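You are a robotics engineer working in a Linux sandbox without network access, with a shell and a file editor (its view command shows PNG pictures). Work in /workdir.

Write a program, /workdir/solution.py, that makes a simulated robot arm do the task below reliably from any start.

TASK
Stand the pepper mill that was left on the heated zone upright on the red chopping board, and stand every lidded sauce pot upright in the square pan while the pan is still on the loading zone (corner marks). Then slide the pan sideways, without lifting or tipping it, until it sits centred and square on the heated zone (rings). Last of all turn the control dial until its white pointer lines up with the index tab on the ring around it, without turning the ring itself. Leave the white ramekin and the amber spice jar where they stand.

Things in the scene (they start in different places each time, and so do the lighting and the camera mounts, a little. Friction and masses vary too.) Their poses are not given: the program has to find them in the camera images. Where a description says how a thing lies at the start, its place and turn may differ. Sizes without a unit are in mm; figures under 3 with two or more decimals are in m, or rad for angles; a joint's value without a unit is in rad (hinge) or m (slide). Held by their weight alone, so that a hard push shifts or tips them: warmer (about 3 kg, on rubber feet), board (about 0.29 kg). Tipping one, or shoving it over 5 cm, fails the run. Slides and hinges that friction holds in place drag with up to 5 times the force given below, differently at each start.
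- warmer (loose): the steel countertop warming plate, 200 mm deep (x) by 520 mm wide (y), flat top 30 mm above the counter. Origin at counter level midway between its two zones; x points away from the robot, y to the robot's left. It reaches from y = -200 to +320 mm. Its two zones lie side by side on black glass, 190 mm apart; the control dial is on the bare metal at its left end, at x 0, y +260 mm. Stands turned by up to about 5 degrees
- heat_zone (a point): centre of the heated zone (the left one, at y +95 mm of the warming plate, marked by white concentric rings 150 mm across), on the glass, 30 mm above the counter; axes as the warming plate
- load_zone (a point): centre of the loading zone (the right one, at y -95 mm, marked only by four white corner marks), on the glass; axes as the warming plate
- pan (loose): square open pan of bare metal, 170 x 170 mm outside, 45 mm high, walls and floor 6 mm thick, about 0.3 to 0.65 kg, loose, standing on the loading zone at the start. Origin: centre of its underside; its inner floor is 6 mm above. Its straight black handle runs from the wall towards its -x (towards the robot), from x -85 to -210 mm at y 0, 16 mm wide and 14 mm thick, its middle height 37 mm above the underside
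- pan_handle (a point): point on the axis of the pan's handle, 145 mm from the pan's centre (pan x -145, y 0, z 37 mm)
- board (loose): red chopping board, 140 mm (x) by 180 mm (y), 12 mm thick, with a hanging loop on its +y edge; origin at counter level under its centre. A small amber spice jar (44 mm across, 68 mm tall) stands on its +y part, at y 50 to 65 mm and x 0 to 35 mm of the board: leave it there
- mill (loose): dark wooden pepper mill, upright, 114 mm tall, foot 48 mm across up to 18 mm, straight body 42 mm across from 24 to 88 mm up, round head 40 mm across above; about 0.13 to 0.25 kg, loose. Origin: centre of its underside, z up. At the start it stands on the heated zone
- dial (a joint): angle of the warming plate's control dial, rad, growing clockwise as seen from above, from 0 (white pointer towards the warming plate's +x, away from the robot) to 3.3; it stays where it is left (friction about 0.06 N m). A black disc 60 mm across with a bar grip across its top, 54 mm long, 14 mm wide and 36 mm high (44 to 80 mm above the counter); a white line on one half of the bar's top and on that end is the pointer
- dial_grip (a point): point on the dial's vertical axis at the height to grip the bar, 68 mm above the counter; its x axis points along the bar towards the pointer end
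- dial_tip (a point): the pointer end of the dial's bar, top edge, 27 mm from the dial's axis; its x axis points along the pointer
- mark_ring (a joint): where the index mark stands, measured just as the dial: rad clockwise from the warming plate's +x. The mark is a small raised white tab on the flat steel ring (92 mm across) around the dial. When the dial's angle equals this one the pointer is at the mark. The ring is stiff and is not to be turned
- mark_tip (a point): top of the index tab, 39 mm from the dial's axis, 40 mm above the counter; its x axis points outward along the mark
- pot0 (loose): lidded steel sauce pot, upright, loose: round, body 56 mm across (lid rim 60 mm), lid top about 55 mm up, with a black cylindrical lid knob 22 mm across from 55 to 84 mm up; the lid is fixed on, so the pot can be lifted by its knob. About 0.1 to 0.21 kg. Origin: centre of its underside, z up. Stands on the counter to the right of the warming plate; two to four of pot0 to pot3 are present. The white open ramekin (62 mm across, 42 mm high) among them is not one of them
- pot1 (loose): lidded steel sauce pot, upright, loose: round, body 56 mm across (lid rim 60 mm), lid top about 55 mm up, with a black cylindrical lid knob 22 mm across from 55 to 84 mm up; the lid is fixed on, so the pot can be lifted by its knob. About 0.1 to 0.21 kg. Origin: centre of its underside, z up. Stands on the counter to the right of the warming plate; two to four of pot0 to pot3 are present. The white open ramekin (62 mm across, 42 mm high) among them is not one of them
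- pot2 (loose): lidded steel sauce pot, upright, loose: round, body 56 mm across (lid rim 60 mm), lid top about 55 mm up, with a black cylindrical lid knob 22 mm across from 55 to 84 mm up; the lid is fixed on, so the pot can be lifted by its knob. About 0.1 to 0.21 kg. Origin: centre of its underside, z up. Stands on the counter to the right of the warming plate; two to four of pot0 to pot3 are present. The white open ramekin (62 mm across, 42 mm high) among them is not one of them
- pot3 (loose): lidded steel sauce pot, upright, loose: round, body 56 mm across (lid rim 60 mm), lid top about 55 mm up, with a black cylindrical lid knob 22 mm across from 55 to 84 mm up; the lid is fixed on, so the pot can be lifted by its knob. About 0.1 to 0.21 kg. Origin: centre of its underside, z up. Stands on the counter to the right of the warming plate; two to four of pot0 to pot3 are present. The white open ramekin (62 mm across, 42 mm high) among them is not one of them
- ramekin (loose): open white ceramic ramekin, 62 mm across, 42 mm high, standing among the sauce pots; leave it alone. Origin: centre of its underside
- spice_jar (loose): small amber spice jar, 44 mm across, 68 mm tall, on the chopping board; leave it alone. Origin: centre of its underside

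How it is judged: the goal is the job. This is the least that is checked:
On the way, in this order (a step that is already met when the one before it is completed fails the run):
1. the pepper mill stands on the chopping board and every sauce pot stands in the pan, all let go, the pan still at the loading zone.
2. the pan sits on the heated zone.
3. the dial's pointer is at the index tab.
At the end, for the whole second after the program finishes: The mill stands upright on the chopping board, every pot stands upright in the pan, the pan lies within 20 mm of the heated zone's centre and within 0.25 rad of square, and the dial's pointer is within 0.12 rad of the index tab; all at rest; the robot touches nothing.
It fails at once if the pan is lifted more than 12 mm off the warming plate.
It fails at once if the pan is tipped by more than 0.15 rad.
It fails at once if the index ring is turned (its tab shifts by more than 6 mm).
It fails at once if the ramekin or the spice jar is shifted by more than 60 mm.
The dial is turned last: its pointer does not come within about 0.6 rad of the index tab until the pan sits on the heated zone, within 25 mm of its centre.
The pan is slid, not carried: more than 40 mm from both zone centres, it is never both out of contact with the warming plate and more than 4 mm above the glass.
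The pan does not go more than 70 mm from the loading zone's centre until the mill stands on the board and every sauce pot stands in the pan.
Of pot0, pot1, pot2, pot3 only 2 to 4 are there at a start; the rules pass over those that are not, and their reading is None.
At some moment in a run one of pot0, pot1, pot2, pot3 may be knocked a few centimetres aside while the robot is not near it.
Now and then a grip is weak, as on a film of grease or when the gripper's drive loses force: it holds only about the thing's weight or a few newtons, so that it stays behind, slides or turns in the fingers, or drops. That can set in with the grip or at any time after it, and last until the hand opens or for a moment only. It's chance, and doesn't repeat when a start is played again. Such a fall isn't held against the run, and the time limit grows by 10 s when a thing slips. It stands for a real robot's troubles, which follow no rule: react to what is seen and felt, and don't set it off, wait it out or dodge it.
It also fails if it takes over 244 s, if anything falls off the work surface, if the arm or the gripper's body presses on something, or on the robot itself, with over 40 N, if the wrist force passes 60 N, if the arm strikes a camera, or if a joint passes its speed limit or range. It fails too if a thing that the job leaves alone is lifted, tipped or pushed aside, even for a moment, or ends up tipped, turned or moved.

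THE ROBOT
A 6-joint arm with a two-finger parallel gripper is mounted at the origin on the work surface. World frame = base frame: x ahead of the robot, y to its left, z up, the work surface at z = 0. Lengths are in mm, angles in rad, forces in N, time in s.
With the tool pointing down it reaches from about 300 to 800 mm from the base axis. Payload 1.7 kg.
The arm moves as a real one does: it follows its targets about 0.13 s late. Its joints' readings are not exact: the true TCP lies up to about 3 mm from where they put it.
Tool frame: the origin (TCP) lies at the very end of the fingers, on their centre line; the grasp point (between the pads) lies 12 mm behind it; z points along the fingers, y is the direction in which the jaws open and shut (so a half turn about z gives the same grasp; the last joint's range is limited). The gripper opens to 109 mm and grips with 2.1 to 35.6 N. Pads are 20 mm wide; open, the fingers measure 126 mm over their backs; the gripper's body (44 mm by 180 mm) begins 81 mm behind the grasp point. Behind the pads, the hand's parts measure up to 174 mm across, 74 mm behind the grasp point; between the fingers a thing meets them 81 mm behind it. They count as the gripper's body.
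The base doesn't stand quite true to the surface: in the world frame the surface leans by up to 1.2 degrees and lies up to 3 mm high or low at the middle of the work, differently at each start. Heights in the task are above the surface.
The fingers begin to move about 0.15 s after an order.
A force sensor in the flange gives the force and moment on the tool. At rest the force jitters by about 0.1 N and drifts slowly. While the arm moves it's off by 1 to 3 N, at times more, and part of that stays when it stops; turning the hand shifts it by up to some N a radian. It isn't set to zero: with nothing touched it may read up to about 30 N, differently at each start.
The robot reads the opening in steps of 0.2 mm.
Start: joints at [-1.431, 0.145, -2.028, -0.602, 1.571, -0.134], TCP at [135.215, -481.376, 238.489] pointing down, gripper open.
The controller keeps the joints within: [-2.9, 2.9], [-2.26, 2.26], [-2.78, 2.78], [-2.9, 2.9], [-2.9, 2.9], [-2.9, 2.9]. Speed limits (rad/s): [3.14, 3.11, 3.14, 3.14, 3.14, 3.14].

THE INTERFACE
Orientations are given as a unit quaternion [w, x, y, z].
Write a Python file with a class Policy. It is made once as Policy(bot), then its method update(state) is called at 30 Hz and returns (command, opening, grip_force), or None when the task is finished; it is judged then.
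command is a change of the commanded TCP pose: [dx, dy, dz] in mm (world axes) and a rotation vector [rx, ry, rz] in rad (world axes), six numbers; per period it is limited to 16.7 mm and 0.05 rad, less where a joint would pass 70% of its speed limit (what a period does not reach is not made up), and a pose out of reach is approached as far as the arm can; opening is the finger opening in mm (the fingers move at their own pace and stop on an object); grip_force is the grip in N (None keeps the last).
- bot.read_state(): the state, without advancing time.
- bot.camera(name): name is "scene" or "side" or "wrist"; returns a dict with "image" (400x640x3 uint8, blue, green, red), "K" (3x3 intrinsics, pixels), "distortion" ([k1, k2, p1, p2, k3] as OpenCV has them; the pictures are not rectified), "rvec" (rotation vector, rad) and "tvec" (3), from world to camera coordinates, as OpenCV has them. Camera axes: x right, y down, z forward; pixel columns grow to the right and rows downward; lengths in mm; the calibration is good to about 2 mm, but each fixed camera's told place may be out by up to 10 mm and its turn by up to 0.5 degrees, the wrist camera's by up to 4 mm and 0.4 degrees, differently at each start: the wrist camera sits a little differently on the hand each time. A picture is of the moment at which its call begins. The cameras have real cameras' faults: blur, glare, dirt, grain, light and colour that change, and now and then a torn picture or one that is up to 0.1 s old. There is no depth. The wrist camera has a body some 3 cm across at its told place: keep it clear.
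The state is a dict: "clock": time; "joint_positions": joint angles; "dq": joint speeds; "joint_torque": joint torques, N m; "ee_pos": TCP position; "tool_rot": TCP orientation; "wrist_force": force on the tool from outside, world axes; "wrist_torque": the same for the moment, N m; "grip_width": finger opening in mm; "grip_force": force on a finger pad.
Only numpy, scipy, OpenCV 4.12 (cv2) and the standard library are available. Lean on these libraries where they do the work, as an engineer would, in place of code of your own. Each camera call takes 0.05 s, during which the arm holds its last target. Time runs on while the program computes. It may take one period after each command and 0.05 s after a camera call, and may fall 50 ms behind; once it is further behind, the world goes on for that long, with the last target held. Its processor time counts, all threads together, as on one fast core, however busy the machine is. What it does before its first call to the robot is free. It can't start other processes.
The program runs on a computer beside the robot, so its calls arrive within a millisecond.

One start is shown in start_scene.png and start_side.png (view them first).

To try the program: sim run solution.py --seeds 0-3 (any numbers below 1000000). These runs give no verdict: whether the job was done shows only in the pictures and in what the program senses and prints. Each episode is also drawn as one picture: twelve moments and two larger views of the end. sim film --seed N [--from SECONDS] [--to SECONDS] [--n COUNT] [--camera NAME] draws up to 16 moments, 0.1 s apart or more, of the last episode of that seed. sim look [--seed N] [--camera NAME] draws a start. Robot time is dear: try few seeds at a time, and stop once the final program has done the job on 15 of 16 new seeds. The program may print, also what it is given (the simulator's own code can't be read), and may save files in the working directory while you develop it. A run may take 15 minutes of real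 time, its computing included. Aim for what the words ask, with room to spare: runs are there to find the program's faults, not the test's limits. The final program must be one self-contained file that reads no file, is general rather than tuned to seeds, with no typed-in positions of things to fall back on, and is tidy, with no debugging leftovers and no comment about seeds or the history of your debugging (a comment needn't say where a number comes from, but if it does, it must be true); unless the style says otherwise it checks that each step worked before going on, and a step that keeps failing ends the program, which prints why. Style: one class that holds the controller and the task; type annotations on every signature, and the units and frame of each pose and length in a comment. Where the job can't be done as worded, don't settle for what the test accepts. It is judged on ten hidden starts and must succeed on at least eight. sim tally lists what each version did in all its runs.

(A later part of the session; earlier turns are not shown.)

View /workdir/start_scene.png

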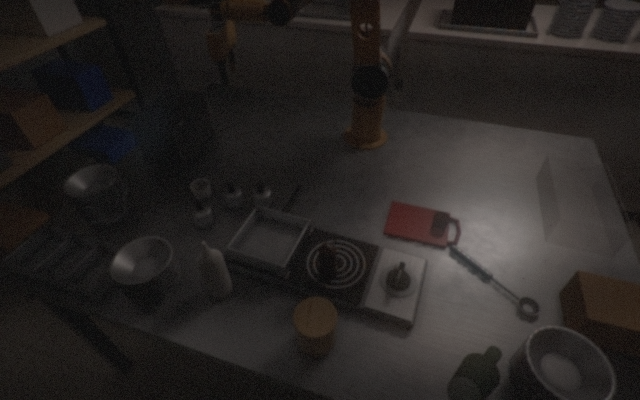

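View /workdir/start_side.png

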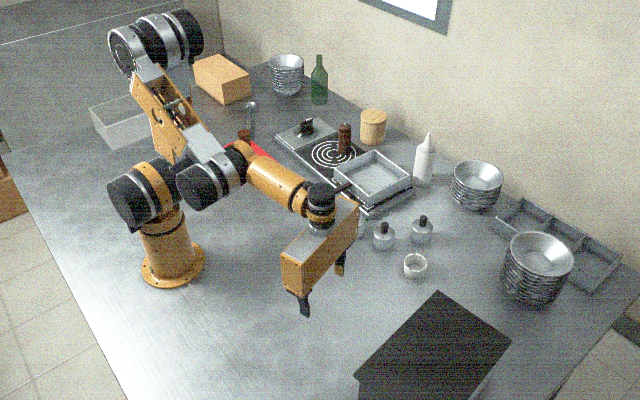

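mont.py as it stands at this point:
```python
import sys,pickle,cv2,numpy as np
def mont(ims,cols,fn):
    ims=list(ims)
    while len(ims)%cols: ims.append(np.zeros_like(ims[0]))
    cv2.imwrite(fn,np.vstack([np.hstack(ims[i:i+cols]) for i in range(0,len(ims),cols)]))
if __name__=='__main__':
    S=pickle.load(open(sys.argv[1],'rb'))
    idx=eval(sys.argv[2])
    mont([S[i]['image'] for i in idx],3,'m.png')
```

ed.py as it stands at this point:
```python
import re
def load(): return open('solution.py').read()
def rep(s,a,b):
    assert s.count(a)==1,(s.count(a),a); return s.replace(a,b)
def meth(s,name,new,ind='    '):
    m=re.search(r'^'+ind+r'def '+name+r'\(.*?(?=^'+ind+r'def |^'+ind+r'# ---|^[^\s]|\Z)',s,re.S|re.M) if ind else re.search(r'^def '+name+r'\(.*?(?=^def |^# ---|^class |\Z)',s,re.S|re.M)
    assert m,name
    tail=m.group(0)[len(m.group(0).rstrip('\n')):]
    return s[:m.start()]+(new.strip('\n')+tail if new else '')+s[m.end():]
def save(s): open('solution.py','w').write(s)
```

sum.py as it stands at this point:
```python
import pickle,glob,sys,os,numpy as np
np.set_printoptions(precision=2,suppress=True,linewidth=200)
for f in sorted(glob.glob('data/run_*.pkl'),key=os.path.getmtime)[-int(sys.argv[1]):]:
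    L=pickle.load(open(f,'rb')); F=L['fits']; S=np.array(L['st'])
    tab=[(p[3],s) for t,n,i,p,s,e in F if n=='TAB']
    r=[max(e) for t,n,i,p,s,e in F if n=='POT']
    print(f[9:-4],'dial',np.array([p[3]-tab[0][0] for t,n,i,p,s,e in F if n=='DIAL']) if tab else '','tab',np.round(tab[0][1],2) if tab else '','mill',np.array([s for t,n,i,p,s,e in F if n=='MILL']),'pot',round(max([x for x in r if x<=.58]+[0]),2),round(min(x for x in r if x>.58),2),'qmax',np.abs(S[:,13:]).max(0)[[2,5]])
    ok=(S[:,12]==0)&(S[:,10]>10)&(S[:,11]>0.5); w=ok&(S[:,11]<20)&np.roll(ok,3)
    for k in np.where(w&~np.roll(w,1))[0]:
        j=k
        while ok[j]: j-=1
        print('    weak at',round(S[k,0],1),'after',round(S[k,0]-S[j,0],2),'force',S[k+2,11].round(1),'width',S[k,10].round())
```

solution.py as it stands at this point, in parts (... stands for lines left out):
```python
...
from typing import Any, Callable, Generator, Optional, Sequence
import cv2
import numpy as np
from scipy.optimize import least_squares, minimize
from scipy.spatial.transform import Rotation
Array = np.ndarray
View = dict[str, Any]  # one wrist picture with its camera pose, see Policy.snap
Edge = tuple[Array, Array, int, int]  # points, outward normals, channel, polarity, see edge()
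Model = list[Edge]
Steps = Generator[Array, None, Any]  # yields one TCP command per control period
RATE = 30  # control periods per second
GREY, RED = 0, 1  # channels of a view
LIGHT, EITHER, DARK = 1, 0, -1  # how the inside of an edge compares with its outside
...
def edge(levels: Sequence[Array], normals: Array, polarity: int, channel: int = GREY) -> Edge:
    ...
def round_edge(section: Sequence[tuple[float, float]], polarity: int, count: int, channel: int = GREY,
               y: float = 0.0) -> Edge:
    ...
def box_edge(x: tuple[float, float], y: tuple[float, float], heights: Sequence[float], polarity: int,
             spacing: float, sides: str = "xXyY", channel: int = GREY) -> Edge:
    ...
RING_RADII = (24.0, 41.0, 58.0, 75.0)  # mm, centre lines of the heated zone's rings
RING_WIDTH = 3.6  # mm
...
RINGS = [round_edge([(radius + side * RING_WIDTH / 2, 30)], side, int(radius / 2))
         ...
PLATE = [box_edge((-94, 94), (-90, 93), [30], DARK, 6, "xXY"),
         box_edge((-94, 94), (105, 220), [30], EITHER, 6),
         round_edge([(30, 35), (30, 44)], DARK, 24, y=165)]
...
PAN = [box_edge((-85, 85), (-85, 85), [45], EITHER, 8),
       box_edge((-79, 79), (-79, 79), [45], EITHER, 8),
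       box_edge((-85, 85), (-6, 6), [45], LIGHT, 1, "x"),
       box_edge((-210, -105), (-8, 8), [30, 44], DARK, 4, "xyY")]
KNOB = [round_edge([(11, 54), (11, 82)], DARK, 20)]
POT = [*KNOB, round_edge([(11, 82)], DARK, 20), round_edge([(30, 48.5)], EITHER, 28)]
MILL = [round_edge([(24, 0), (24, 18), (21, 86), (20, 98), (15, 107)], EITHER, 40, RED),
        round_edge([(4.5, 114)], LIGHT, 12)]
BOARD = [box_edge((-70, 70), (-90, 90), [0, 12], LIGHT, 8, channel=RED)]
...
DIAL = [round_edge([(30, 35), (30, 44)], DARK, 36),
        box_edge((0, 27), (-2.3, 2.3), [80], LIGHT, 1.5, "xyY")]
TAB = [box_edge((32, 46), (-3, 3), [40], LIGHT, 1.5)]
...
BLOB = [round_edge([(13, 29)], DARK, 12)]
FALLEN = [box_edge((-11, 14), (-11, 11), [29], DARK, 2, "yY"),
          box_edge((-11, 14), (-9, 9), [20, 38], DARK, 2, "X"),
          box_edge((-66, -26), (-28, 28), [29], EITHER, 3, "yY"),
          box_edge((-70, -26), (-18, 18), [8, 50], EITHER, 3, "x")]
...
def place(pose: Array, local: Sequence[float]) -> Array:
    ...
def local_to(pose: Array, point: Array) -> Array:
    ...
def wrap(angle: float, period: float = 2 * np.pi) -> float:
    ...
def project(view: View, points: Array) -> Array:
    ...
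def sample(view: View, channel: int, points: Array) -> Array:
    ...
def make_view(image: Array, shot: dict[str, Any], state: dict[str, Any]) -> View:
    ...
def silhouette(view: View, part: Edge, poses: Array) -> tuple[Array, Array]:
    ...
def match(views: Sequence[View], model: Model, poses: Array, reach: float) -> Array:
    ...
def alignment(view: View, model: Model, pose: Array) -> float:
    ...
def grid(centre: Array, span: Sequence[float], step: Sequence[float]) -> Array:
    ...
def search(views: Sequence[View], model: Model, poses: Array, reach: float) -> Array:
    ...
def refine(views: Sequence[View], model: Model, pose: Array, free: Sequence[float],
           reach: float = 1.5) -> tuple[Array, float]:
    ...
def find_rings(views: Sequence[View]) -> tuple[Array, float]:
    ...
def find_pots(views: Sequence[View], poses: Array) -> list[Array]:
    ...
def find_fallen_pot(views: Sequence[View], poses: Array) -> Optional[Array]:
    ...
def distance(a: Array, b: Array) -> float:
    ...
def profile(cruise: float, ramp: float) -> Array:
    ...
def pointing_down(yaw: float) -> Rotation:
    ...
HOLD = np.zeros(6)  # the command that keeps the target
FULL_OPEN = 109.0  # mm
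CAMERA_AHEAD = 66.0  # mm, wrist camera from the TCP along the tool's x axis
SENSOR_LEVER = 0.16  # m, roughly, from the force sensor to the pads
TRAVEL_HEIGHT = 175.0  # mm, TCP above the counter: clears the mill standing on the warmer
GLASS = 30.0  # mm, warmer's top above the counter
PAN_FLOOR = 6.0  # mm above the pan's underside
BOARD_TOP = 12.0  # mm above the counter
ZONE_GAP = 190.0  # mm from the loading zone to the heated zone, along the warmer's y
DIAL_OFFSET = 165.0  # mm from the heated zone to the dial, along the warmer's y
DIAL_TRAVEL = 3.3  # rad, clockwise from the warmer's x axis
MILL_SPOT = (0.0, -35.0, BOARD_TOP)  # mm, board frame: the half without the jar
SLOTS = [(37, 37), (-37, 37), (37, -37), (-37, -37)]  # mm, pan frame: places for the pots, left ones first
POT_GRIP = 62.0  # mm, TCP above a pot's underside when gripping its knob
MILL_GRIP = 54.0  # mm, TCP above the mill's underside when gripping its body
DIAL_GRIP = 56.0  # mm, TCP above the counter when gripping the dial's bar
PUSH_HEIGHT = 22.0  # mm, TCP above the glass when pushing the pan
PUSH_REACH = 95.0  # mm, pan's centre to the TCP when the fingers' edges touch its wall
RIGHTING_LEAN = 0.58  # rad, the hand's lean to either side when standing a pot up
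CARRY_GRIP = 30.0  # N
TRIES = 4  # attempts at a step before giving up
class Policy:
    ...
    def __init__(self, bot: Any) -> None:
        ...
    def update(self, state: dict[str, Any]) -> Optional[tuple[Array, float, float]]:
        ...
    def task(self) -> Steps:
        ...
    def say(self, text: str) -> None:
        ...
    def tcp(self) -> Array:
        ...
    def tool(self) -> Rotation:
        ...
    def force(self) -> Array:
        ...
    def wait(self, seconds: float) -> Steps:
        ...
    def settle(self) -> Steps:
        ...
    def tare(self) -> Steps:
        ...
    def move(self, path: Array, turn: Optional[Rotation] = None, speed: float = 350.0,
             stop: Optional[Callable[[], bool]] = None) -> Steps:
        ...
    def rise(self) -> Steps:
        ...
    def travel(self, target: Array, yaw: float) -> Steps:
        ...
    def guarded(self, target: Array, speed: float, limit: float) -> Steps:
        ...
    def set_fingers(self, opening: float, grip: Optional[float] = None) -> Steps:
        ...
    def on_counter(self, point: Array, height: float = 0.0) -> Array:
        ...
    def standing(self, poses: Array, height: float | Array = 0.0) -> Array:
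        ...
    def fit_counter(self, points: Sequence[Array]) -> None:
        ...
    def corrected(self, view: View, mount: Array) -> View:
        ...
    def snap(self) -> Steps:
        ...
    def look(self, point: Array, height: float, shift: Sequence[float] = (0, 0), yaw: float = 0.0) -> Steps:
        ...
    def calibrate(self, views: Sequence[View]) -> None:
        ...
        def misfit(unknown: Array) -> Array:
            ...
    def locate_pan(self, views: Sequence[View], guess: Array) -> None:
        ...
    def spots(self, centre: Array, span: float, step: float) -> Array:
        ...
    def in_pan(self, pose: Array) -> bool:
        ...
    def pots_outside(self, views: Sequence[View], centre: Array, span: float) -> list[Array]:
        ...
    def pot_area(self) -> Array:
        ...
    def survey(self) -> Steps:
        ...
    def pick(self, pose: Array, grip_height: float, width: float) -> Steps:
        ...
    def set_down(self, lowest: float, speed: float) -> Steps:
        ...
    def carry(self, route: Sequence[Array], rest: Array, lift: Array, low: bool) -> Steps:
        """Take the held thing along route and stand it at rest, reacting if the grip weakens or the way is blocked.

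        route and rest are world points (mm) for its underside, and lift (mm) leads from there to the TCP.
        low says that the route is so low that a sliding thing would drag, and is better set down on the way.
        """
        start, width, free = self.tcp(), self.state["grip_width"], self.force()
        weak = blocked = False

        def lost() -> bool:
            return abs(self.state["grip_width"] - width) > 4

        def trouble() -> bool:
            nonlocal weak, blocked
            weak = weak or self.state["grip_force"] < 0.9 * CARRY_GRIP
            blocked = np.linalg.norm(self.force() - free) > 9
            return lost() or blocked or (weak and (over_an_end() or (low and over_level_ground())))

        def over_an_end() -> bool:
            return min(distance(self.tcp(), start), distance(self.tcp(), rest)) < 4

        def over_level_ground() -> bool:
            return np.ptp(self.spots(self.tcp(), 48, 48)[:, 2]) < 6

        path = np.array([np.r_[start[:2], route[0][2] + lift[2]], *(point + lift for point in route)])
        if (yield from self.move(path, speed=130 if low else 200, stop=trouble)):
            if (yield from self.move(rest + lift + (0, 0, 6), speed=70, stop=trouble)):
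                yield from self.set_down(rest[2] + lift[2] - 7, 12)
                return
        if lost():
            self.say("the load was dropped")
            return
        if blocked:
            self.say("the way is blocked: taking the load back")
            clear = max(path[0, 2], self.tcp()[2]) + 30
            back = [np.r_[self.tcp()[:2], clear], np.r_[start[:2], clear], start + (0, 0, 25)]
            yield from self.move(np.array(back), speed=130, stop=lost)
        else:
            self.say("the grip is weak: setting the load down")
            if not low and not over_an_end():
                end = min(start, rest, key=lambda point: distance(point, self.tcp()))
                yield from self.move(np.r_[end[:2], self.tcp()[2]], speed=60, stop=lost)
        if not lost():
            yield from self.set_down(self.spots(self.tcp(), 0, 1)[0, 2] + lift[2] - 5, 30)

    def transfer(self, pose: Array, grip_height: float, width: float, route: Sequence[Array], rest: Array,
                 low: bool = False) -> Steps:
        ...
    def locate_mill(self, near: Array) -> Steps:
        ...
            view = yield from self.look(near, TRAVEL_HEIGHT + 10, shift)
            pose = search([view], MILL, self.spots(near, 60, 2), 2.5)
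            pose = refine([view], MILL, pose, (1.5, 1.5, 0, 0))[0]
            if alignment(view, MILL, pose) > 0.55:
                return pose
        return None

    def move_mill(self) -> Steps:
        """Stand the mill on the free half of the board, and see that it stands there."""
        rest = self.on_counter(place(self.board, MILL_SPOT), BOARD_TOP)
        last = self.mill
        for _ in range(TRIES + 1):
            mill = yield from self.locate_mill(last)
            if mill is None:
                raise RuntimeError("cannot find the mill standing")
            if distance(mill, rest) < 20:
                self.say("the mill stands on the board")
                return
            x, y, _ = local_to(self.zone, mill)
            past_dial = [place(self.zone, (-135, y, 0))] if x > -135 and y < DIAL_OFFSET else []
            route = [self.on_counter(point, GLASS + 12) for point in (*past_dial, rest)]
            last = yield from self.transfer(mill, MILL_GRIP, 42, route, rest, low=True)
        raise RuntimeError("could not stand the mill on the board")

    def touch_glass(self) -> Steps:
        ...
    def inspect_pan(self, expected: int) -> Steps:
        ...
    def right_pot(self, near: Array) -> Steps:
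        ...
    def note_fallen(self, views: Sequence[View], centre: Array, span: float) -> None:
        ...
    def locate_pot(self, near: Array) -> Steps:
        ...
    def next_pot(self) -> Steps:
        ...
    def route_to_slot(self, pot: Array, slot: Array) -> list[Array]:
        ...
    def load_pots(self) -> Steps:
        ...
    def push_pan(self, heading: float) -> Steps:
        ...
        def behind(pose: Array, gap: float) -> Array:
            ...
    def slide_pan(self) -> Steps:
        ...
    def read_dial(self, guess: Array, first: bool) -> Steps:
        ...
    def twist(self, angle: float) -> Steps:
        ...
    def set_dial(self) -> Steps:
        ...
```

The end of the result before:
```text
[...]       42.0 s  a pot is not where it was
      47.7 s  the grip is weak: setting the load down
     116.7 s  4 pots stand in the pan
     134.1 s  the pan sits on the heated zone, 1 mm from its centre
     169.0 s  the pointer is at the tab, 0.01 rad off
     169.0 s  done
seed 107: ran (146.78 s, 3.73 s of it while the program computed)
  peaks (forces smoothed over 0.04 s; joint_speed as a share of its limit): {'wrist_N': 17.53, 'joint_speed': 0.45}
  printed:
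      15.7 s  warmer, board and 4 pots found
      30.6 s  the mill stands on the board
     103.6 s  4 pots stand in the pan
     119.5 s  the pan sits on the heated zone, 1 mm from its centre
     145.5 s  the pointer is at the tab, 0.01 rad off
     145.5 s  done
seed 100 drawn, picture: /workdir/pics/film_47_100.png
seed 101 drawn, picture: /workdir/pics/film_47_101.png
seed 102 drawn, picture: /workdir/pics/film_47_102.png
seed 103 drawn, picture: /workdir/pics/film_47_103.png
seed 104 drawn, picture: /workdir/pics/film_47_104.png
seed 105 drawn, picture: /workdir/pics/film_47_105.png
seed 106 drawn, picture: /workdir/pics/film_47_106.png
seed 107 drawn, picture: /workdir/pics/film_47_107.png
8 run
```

```bash
cd /workdir; cat > ends.py <<'E'
import sys,glob,cv2,os
from mont import mont
ims=[]
for k in range(int(sys.argv[1]),int(sys.argv[2])+1):
    a=cv2.imread(max(glob.glob(f'pics/film_*_{k}.png'),key=os.path.getmtime))
    import numpy as np
    top=np.vstack([a[0:225,0:300],a[450:675,900:1200]])
    im=np.hstack([top,a[675:1125,240:600],a[675:1125,760:1120]]); cv2.putText(im,str(k),(310,440),0,1,(0,255,0),2); ims.append(im)
mont(ims,2,'m.png')
E
python3 ends.py 100 107
```

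View /workdir/m.png

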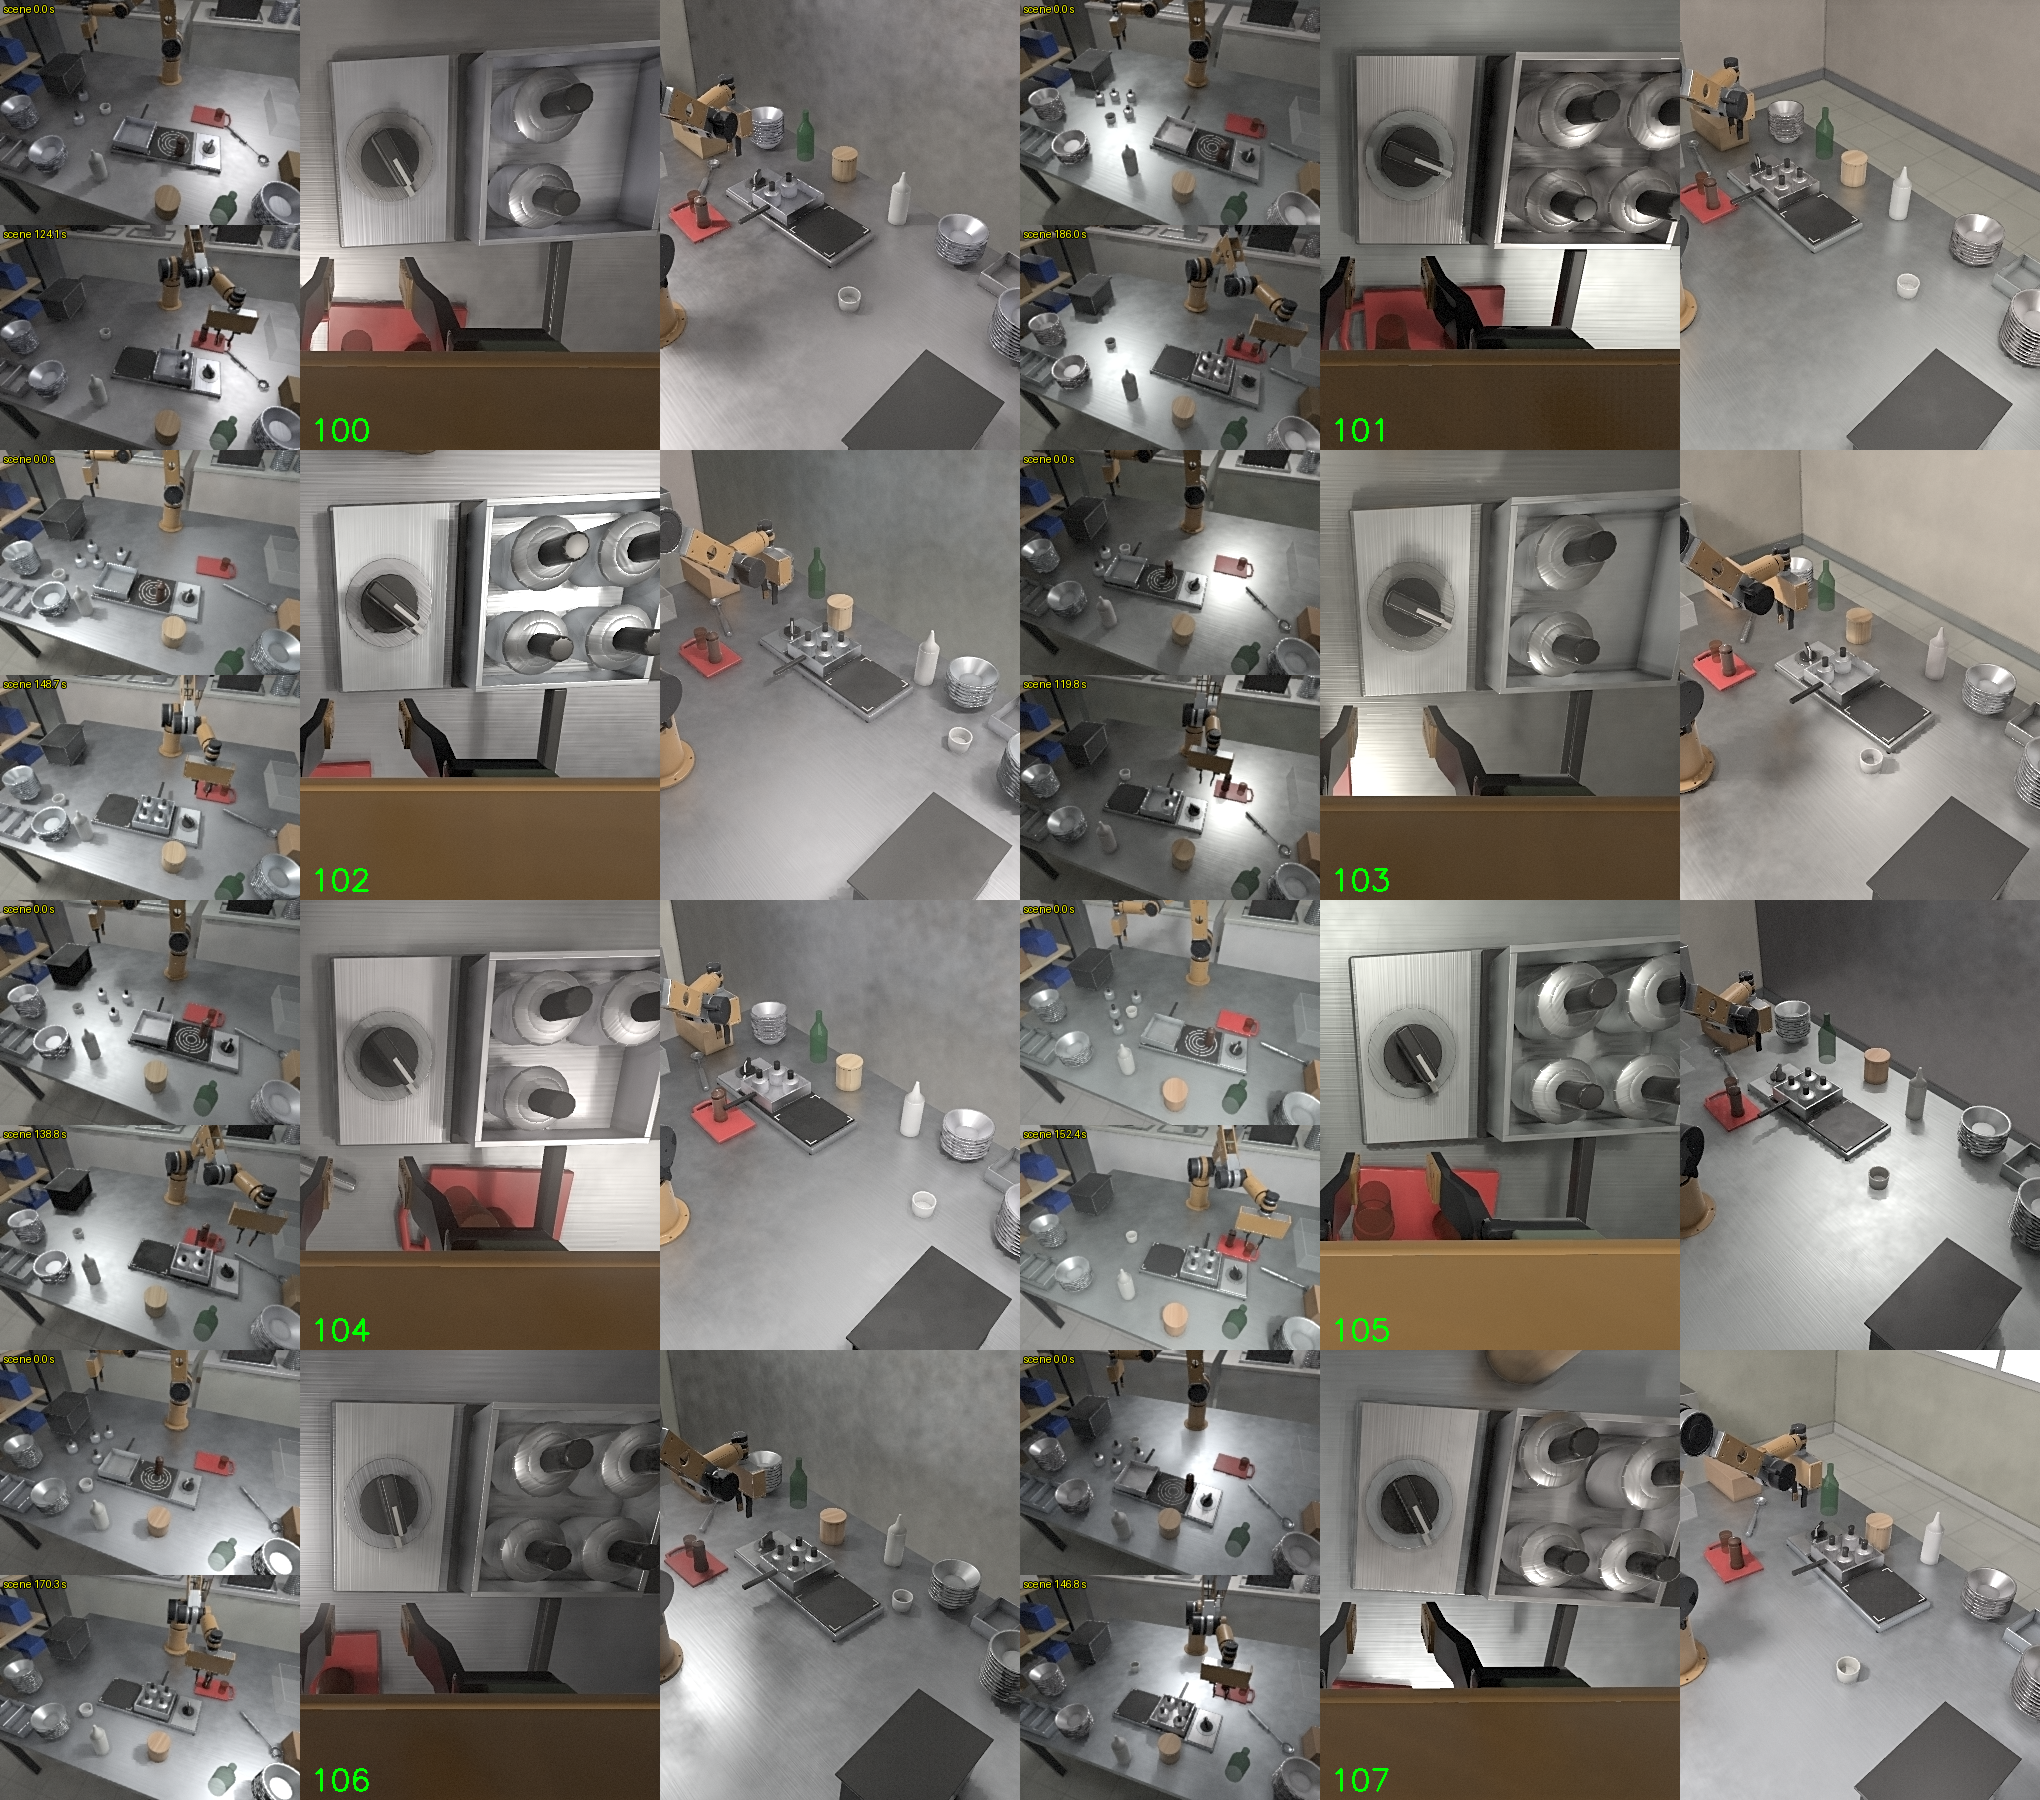

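```bash
cd /workdir; python3 - <<'E'
from ed import *
s=load()
s=rep(s,"MILL_SPOT = (0.0, -35.0, BOARD_TOP)  # mm, board frame: the half without the jar","MILL_SPOTS = [(0, -35), (-20, -22), (-38, -8)]  # mm, board frame: places clear of the jar, best first")
s=rep(s,"    def move_mill(",'''    def mill_spot(self) -> Array:
        """Where on the board (world, mm) the mill is out of the way of the pan's handle when the pan slides over."""
        def clearance(spot: Array) -> float:
            x, y, _ = local_to(self.zone, spot)
            return min(np.hypot(max(-210 - x, 0), max(y - 8, 0)), 55.0)  # mm from the handle's sweep; 55 is ample

        return max((self.on_counter(place(self.board, (*spot, 0)), BOARD_TOP) for spot in MILL_SPOTS), key=clearance)

    def move_mill(''')
s=rep(s,"rest = self.on_counter(place(self.board, MILL_SPOT), BOARD_TOP)","rest = self.mill_spot()")
s=rep(s,"""            past_dial = [place(self.zone, (-135, y, 0))] if x > -135 and y < DIAL_OFFSET else []
""","""            off_warmer = place(self.zone, (-135, min(y, local_to(self.zone, rest)[1]), 0))
            past_dial = [off_warmer] if x > -135 and y < DIAL_OFFSET else []
""")
s=rep(s,"if distance(mill, rest) < 20:","if distance(mill, rest) < 12:")
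save(s)
E
awk 'length>120' solution.py; python3 - <<'E'
import pickle,glob,numpy as np,solution as S
for f in glob.glob('data/run_*'):
    L=pickle.load(open(f,'rb')); P=object.__new__(S.Policy); P.zone,P.board,P.plane=L['zone'],L['board'],L['plane']
    print(S.local_to(P.zone,P.mill_spot())[:2].round(),S.local_to(P.board,P.mill_spot())[:2].round(),end=' | ')
print()
for b in [(-180,63),(-180,80),(-230,63)]:
    P.board=np.r_[S.place(P.zone,(*b,0)),0]; print(b,S.local_to(P.zone,P.mill_spot())[:2].round())
E
md5sum solution.py; sim run solution.py --seeds 200-207
```

```text
[-246.  244.] [ -0. -35.] | [-224.  280.] [ -0. -35.] | [-229.  271.] [ -0. -35.] | [-231.  284.] [ -0. -35.] | [-320.  226.] [ -0. -35.] | [-291.  324.] [  0. -35.] | [-242.  175.] [  0. -35.] | [-204.  195.] [  0. -35.] | [-237.  211.] [ -0. -35.] | [-213.  112.] [  0. -35.] | [-168.  354.] [ -0. -35.] | 
(-180, 63) [-218.   55.]
(-180, 80) [-218.   72.]
(-230, 63) [-268.   55.]
7076617b47c1c3d1f28dba1444c034f4  solution.py
seed 200: ran (126.57 s, 3.23 s of it while the program computed)
  peaks (forces smoothed over 0.04 s; joint_speed as a share of its limit): {'wrist_N': 13.22, 'joint_speed': 0.49}
  printed:
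      17.0 s  warmer, board and 3 pots found
      32.6 s  the mill stands on the board
      93.9 s  3 pots stand in the pan
     109.8 s  the pan sits on the heated zone, 0 mm from its centre
     125.3 s  the pointer is at the tab, 0.02 rad off
     125.3 s  done
seed 201: ran (182.43 s, 4.5 s of it while the program computed)
  peaks (forces smoothed over 0.04 s; joint_speed as a share of its limit): {'wrist_N': 16.39, 'joint_speed': 0.45}
  printed:
      16.3 s  warmer, board and 4 pots found
      32.0 s  the mill stands on the board
      50.5 s  the way is blocked: taking the load back
      82.3 s  the grip is weak: setting the load down
     107.2 s  a pot is not where it was
     137.9 s  4 pots stand in the pan
     154.4 s  the pan sits on the heated zone, 1 mm from its centre
     181.1 s  the pointer is at the tab, 0.04 rad off
     181.1 s  done
seed 202: ran (160.02 s, 5.1 s of it while the program computed)
  peaks (forces smoothed over 0.04 s; joint_speed as a share of its limit): {'wrist_N': 17.21, 'joint_speed': 0.51}
  printed:
      15.8 s  warmer, board and 3 pots found
      30.7 s  the mill stands on the board
      41.5 s  a pot is not where it was
      80.2 s  the grip is weak: setting the load down
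     106.5 s  3 pots stand in the pan
     123.5 s  the pan sits on the heated zone, 1 mm from its centre
     158.7 s  the pointer is at the tab, 0.03 rad off
     158.7 s  done
seed 203: ran (138.81 s, 4.17 s of it while the program computed)
  peaks (forces smoothed over 0.04 s; joint_speed as a share of its limit): {'wrist_N': 14.61, 'joint_speed': 0.49}
  printed:
      16.4 s  warmer, board and 2 pots found
      31.4 s  the mill stands on the board
      60.1 s  a pot is not where it was
      66.0 s  the grip is weak: setting the load down
      94.7 s  2 pots stand in the pan
     111.9 s  the pan sits on the heated zone, 0 mm from its centre
     137.5 s  the pointer is at the tab, 0.01 rad off
     137.5 s  done
seed 204: ran (121.79 s, 3.14 s of it while the program computed)
  peaks (forces smoothed over 0.04 s; joint_speed as a share of its limit): {'wrist_N': 14.41, 'joint_speed': 0.53}
  printed:
      16.4 s  warmer, board and 2 pots found
      31.7 s  the mill stands on the board
      58.5 s  a pot is not where it was
      77.7 s  2 pots stand in the pan
      94.5 s  the pan sits on the heated zone, 1 mm from its centre
     120.5 s  the pointer is at the tab, 0.02 rad off
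     120.5 s  done
seed 205: ran (139.34 s, 4.34 s of it while the program computed)
  peaks (forces smoothed over 0.04 s; joint_speed as a share of its limit): {'wrist_N': 16.66, 'joint_speed': 0.5}
  printed:
      16.4 s  warmer, board and 2 pots found
      32.7 s  the mill stands on the board
      43.6 s  a pot is not where it was
      66.7 s  the grip is weak: setting the load down
      94.3 s  2 pots stand in the pan
     111.7 s  the pan sits on the heated zone, 1 mm from its centre
     138.0 s  the pointer is at the tab, 0.01 rad off
     138.0 s  done
seed 206: ran (121.92 s, 3.01 s of it while the program computed)
  peaks (forces smoothed over 0.04 s; joint_speed as a share of its limit): {'wrist_N': 16.24, 'joint_speed': 0.52}
  printed:
      16.4 s  warmer, board and 2 pots found
      31.4 s  the mill stands on the board
      58.9 s  a pot is not where it was
      78.2 s  2 pots stand in the pan
      94.5 s  the pan sits on the heated zone, 1 mm from its centre
     120.6 s  the pointer is at the tab, 0.01 rad off
     120.6 s  done
seed 207: ran (149.01 s, 4.04 s of it while the program computed)
  peaks (forces smoothed over 0.04 s; joint_speed as a share of its limit): {'wrist_N': 15.01, 'joint_speed': 0.45}
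  printed:
      16.3 s  warmer, board and 4 pots found
      32.7 s  the mill stands on the board
      74.5 s  a pot is not where it was
     105.8 s  4 pots stand in the pan
     121.8 s  the pan sits on the heated zone, 1 mm from its centre
     147.7 s  the pointer is at the tab, 0.04 rad off
     147.7 s  done
seed 200 drawn, picture: /workdir/pics/film_55_200.png
seed 201 drawn, picture: /workdir/pics/film_55_201.png
seed 202 drawn, picture: /workdir/pics/film_55_202.png
seed 203 drawn, picture: /workdir/pics/film_55_203.png
seed 204 drawn, picture: /workdir/pics/film_55_204.png
seed 205 drawn, picture: /workdir/pics/film_55_205.png
seed 206 drawn, picture: /workdir/pics/film_55_206.png
seed 207 drawn, picture: /workdir/pics/film_55_207.png
8 run
```

```bash
cd /workdir; python3 ends.py 200 207; sim film --seed 201 --from 48.6 --to 51.2 --n 12 --camera wrist | tee f.txt; cp $(awk '{print $2}' f.txt) m2.png
```

View /workdir/m.png

View /workdir/m2.png

```text
picture: /workdir/pics/part_2_201.png
```

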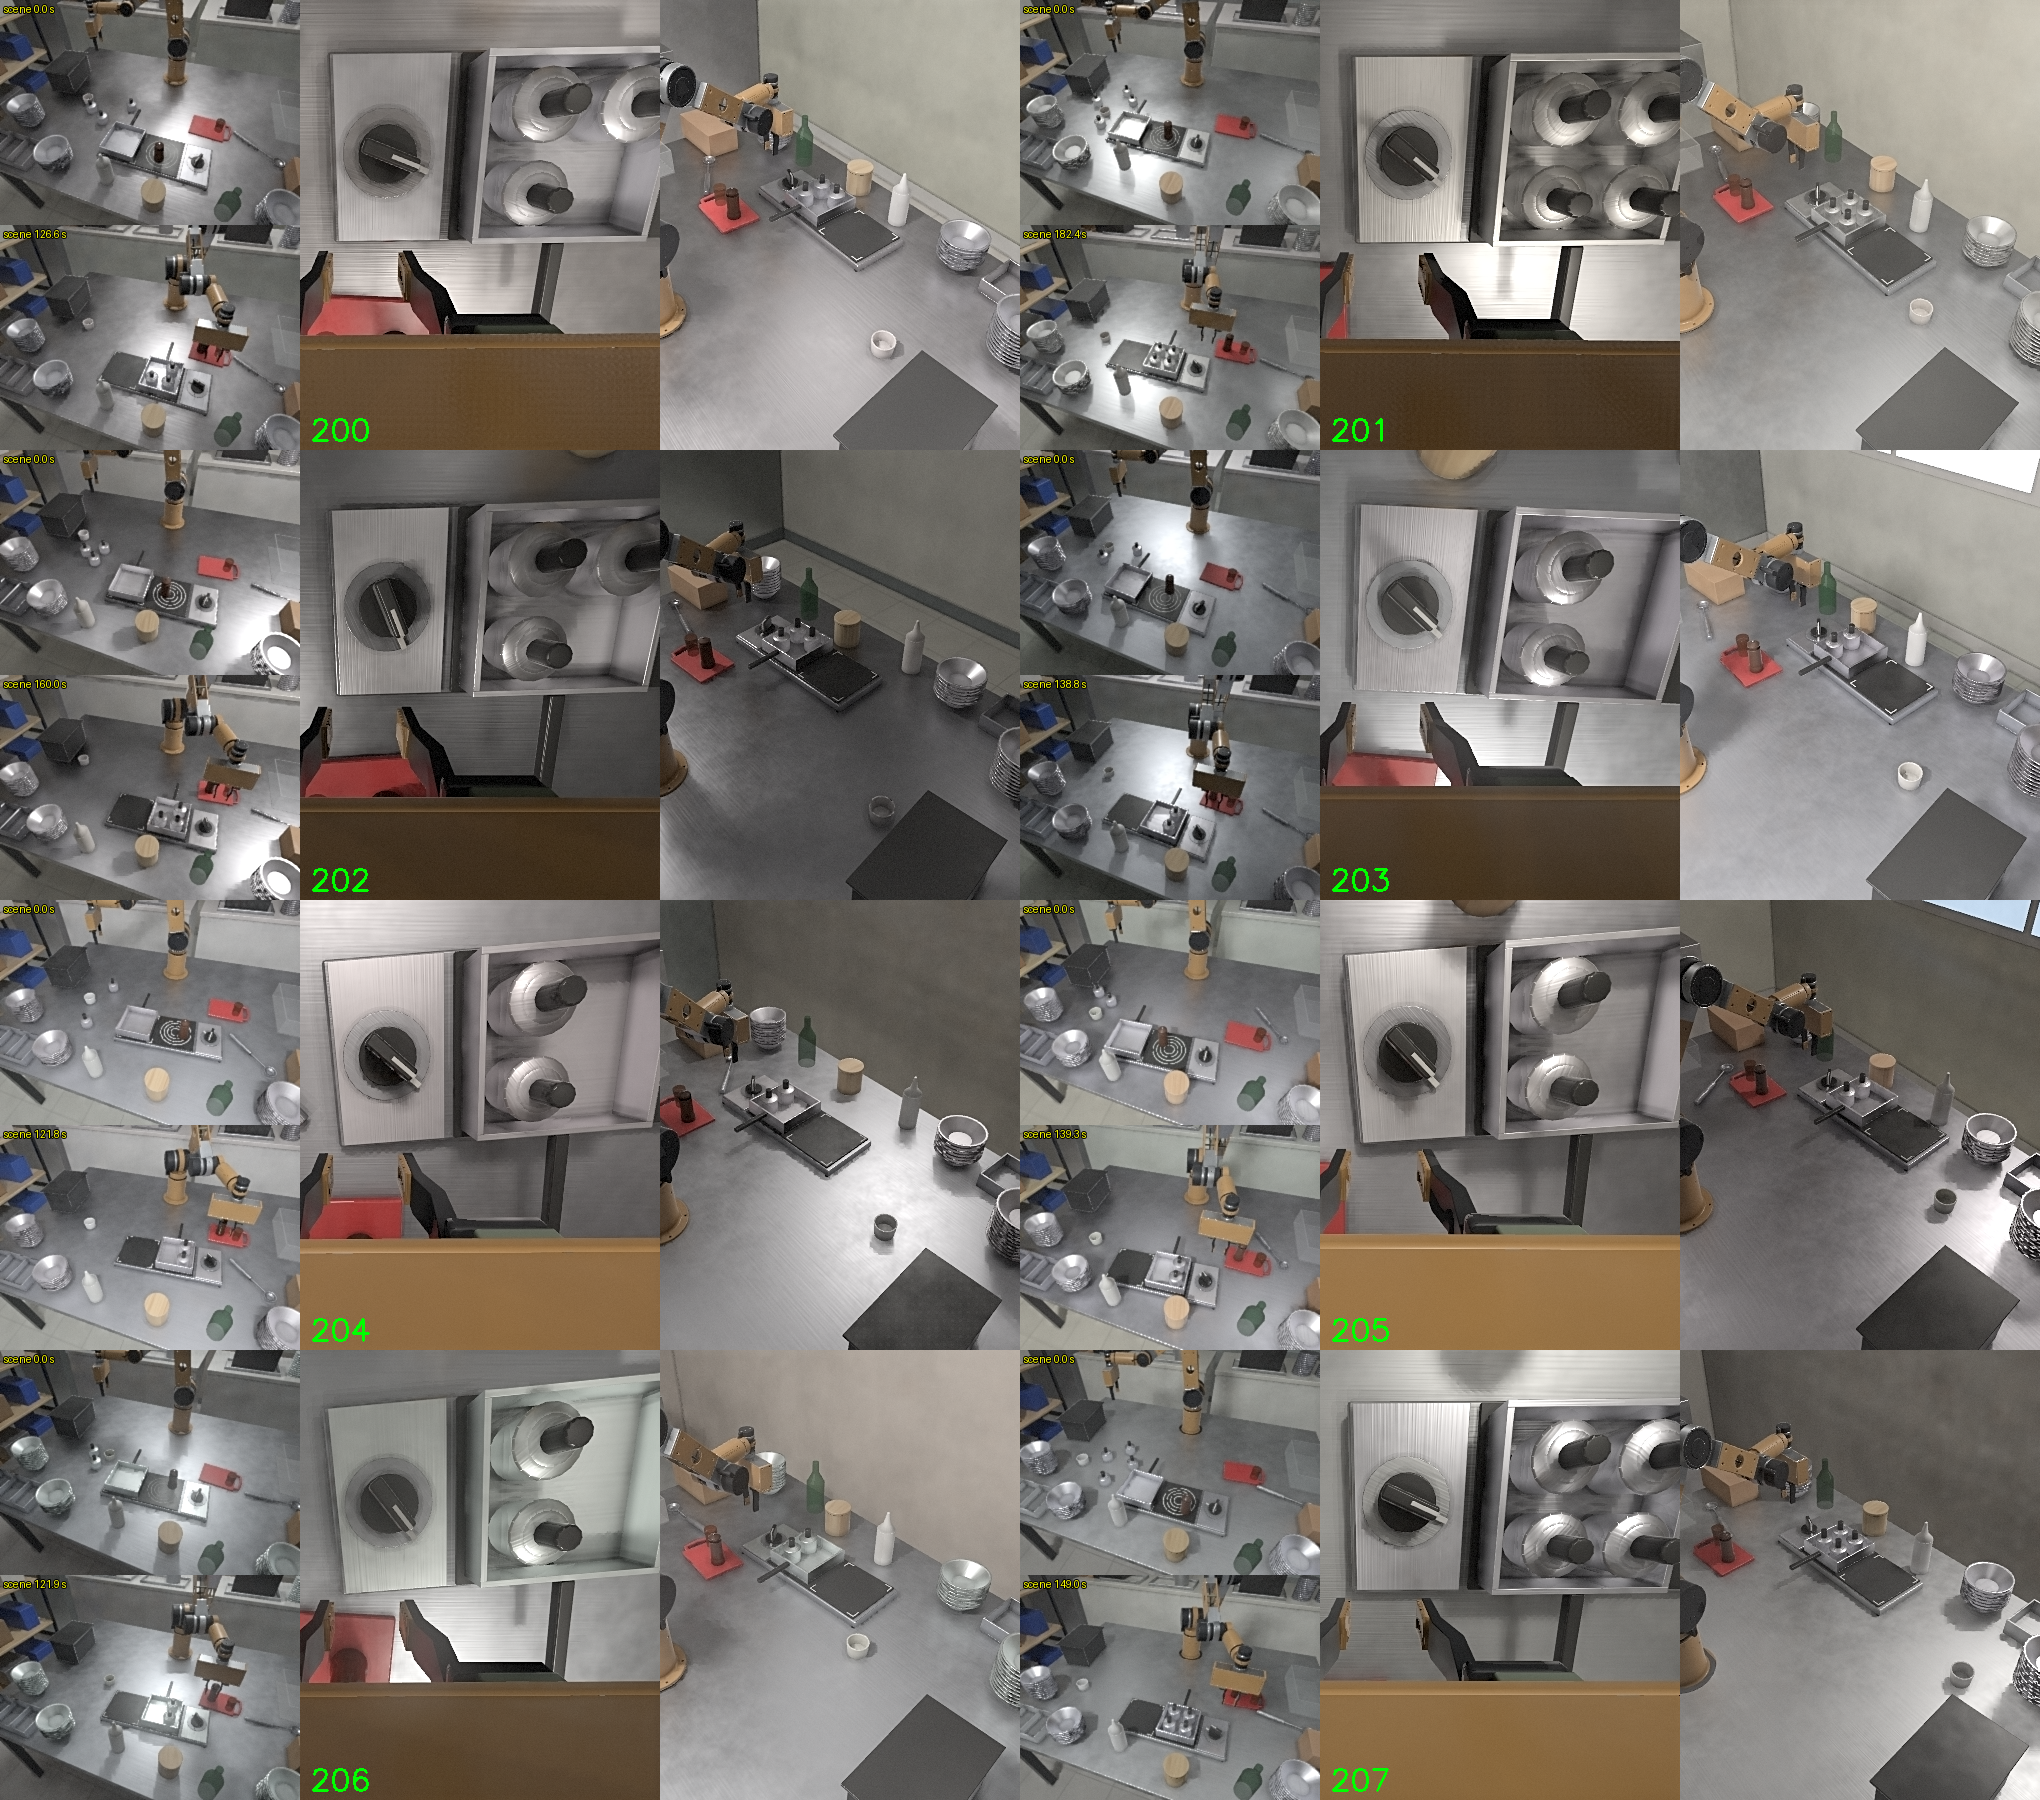

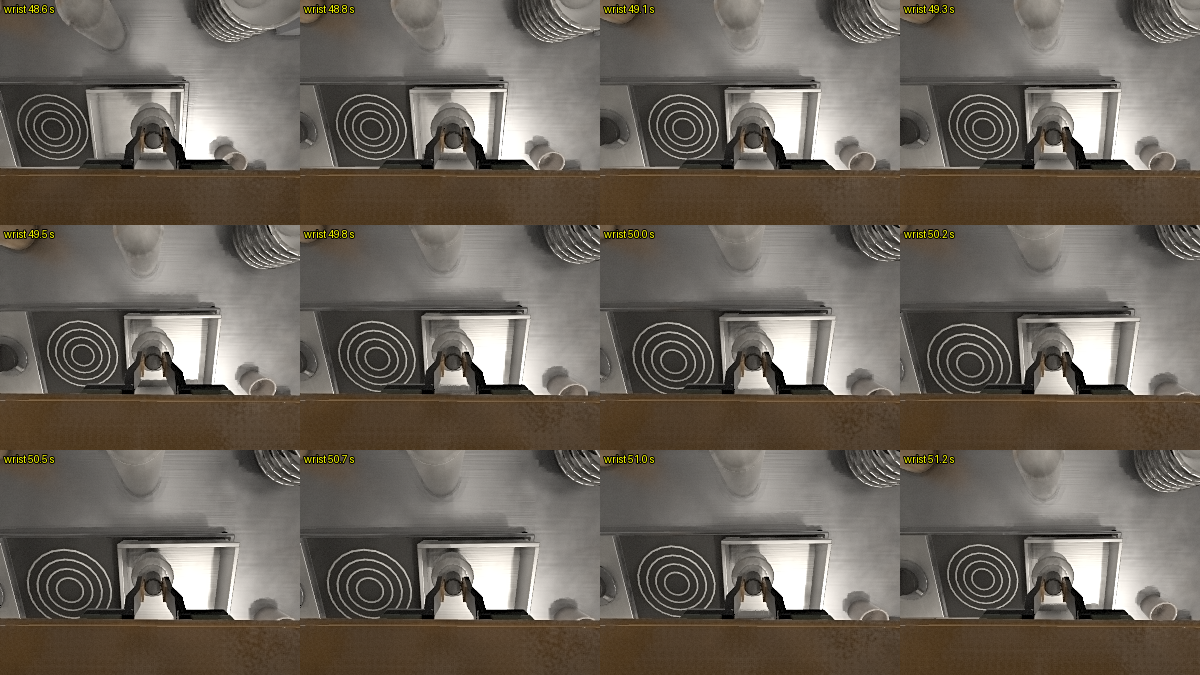

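```bash
cd /workdir; python3 - <<'E'
from ed import *
s=load()
s=rep(s,"""rest + lift + (0, 0, 6), speed=70, stop=trouble)):
                yield from self.set_down(rest[2] + lift[2] - 7, 12)
                return
""","""rest + lift + (0, 0, 11), speed=70, stop=trouble)):
                yield from self.set_down(rest[2] + lift[2] - 9, 12)
                return
            if blocked and self.tcp()[2] < rest[2] + lift[2] + 20:  # it hung low and has reached the surface
                yield from self.move(self.tcp() + (0, 0, 1.5), speed=30)
                return
""")
save(s)
E
md5sum solution.py; sim run solution.py --seeds 300-307 | grep -v drawn
```

```text
3331b41ed6083634e965f46fb9c3ba3c  solution.py
seed 300: ran (148.92 s, 3.63 s of it while the program computed)
  peaks (forces smoothed over 0.04 s; joint_speed as a share of its limit): {'wrist_N': 16.44, 'joint_speed': 0.45}
  printed:
      16.3 s  warmer, board and 4 pots found
      32.8 s  the mill stands on the board
     105.6 s  4 pots stand in the pan
     121.6 s  the pan sits on the heated zone, 1 mm from its centre
     147.6 s  the pointer is at the tab, 0.01 rad off
     147.6 s  done
seed 301: ran (171.72 s, 3.42 s of it while the program computed)
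  peaks (forces smoothed over 0.04 s; joint_speed as a share of its limit): {'wrist_N': 20.45, 'joint_speed': 0.52}
  printed:
      15.7 s  warmer, board and 2 pots found
      32.7 s  the mill stands on the board
      76.8 s  2 pots stand in the pan
      93.5 s  the pan sits on the heated zone, 0 mm from its centre
     169.8 s  giving up: could not set the dial
seed 302: ran (170.08 s, 3.85 s of it while the program computed)
  peaks (forces smoothed over 0.04 s; joint_speed as a share of its limit): {'wrist_N': 16.96, 'joint_speed': 0.45}
  printed:
      17.0 s  warmer, board and 4 pots found
      32.1 s  the mill stands on the board
      85.0 s  the grip is weak: setting the load down
     126.7 s  4 pots stand in the pan
     142.5 s  the pan sits on the heated zone, 0 mm from its centre
     168.8 s  the pointer is at the tab, 0.01 rad off
     168.8 s  done
seed 303: ran (140.05 s, 4.12 s of it while the program computed)
  peaks (forces smoothed over 0.04 s; joint_speed as a share of its limit): {'wrist_N': 18.5, 'joint_speed': 0.51}
  printed:
      16.4 s  warmer, board and 3 pots found
      32.5 s  the mill stands on the board
      61.3 s  a pot is not where it was
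      96.0 s  3 pots stand in the pan
     112.2 s  the pan sits on the heated zone, 1 mm from its centre
     138.8 s  the pointer is at the tab, 0.01 rad off
     138.8 s  done
seed 304: ran (140.19 s, 3.71 s of it while the program computed)
  peaks (forces smoothed over 0.04 s; joint_speed as a share of its limit): {'wrist_N': 22.09, 'joint_speed': 0.51}
  printed:
      15.7 s  warmer, board and 3 pots found
      31.7 s  the mill stands on the board
      95.2 s  3 pots stand in the pan
     111.7 s  the pan sits on the heated zone, 1 mm from its centre
     138.9 s  the pointer is at the tab, 0.02 rad off
     138.9 s  done
seed 305: ran (147.26 s, 3.96 s of it while the program computed)
  peaks (forces smoothed over 0.04 s; joint_speed as a share of its limit): {'wrist_N': 20.31, 'joint_speed': 0.51}
  printed:
      16.4 s  warmer, board and 3 pots found
      30.9 s  the mill stands on the board
      42.8 s  a pot is not where it was
      94.5 s  3 pots stand in the pan
     110.5 s  the pan sits on the heated zone, 0 mm from its centre
     146.0 s  the pointer is at the tab, 0.04 rad off
     146.0 s  done
seed 306: ran (119.87 s, 2.97 s of it while the program computed)
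  peaks (forces smoothed over 0.04 s; joint_speed as a share of its limit): {'wrist_N': 19.37, 'joint_speed': 0.52}
  printed:
      15.7 s  warmer, board and 2 pots found
      30.7 s  the mill stands on the board
      76.5 s  2 pots stand in the pan
      92.2 s  the pan sits on the heated zone, 1 mm from its centre
     118.6 s  the pointer is at the tab, 0.00 rad off
     118.6 s  done
seed 307: ran (189.31 s, 4.03 s of it while the program computed)
  peaks (forces smoothed over 0.04 s; joint_speed as a share of its limit): {'wrist_N': 15.29, 'joint_speed': 0.45}
  printed:
      16.4 s  warmer, board and 4 pots found
      33.2 s  the mill stands on the board
     106.5 s  4 pots stand in the pan
     122.5 s  the pan sits on the heated zone, 1 mm from its centre
     188.0 s  the pointer is at the tab, 0.04 rad off
     188.0 s  done
8 run
```

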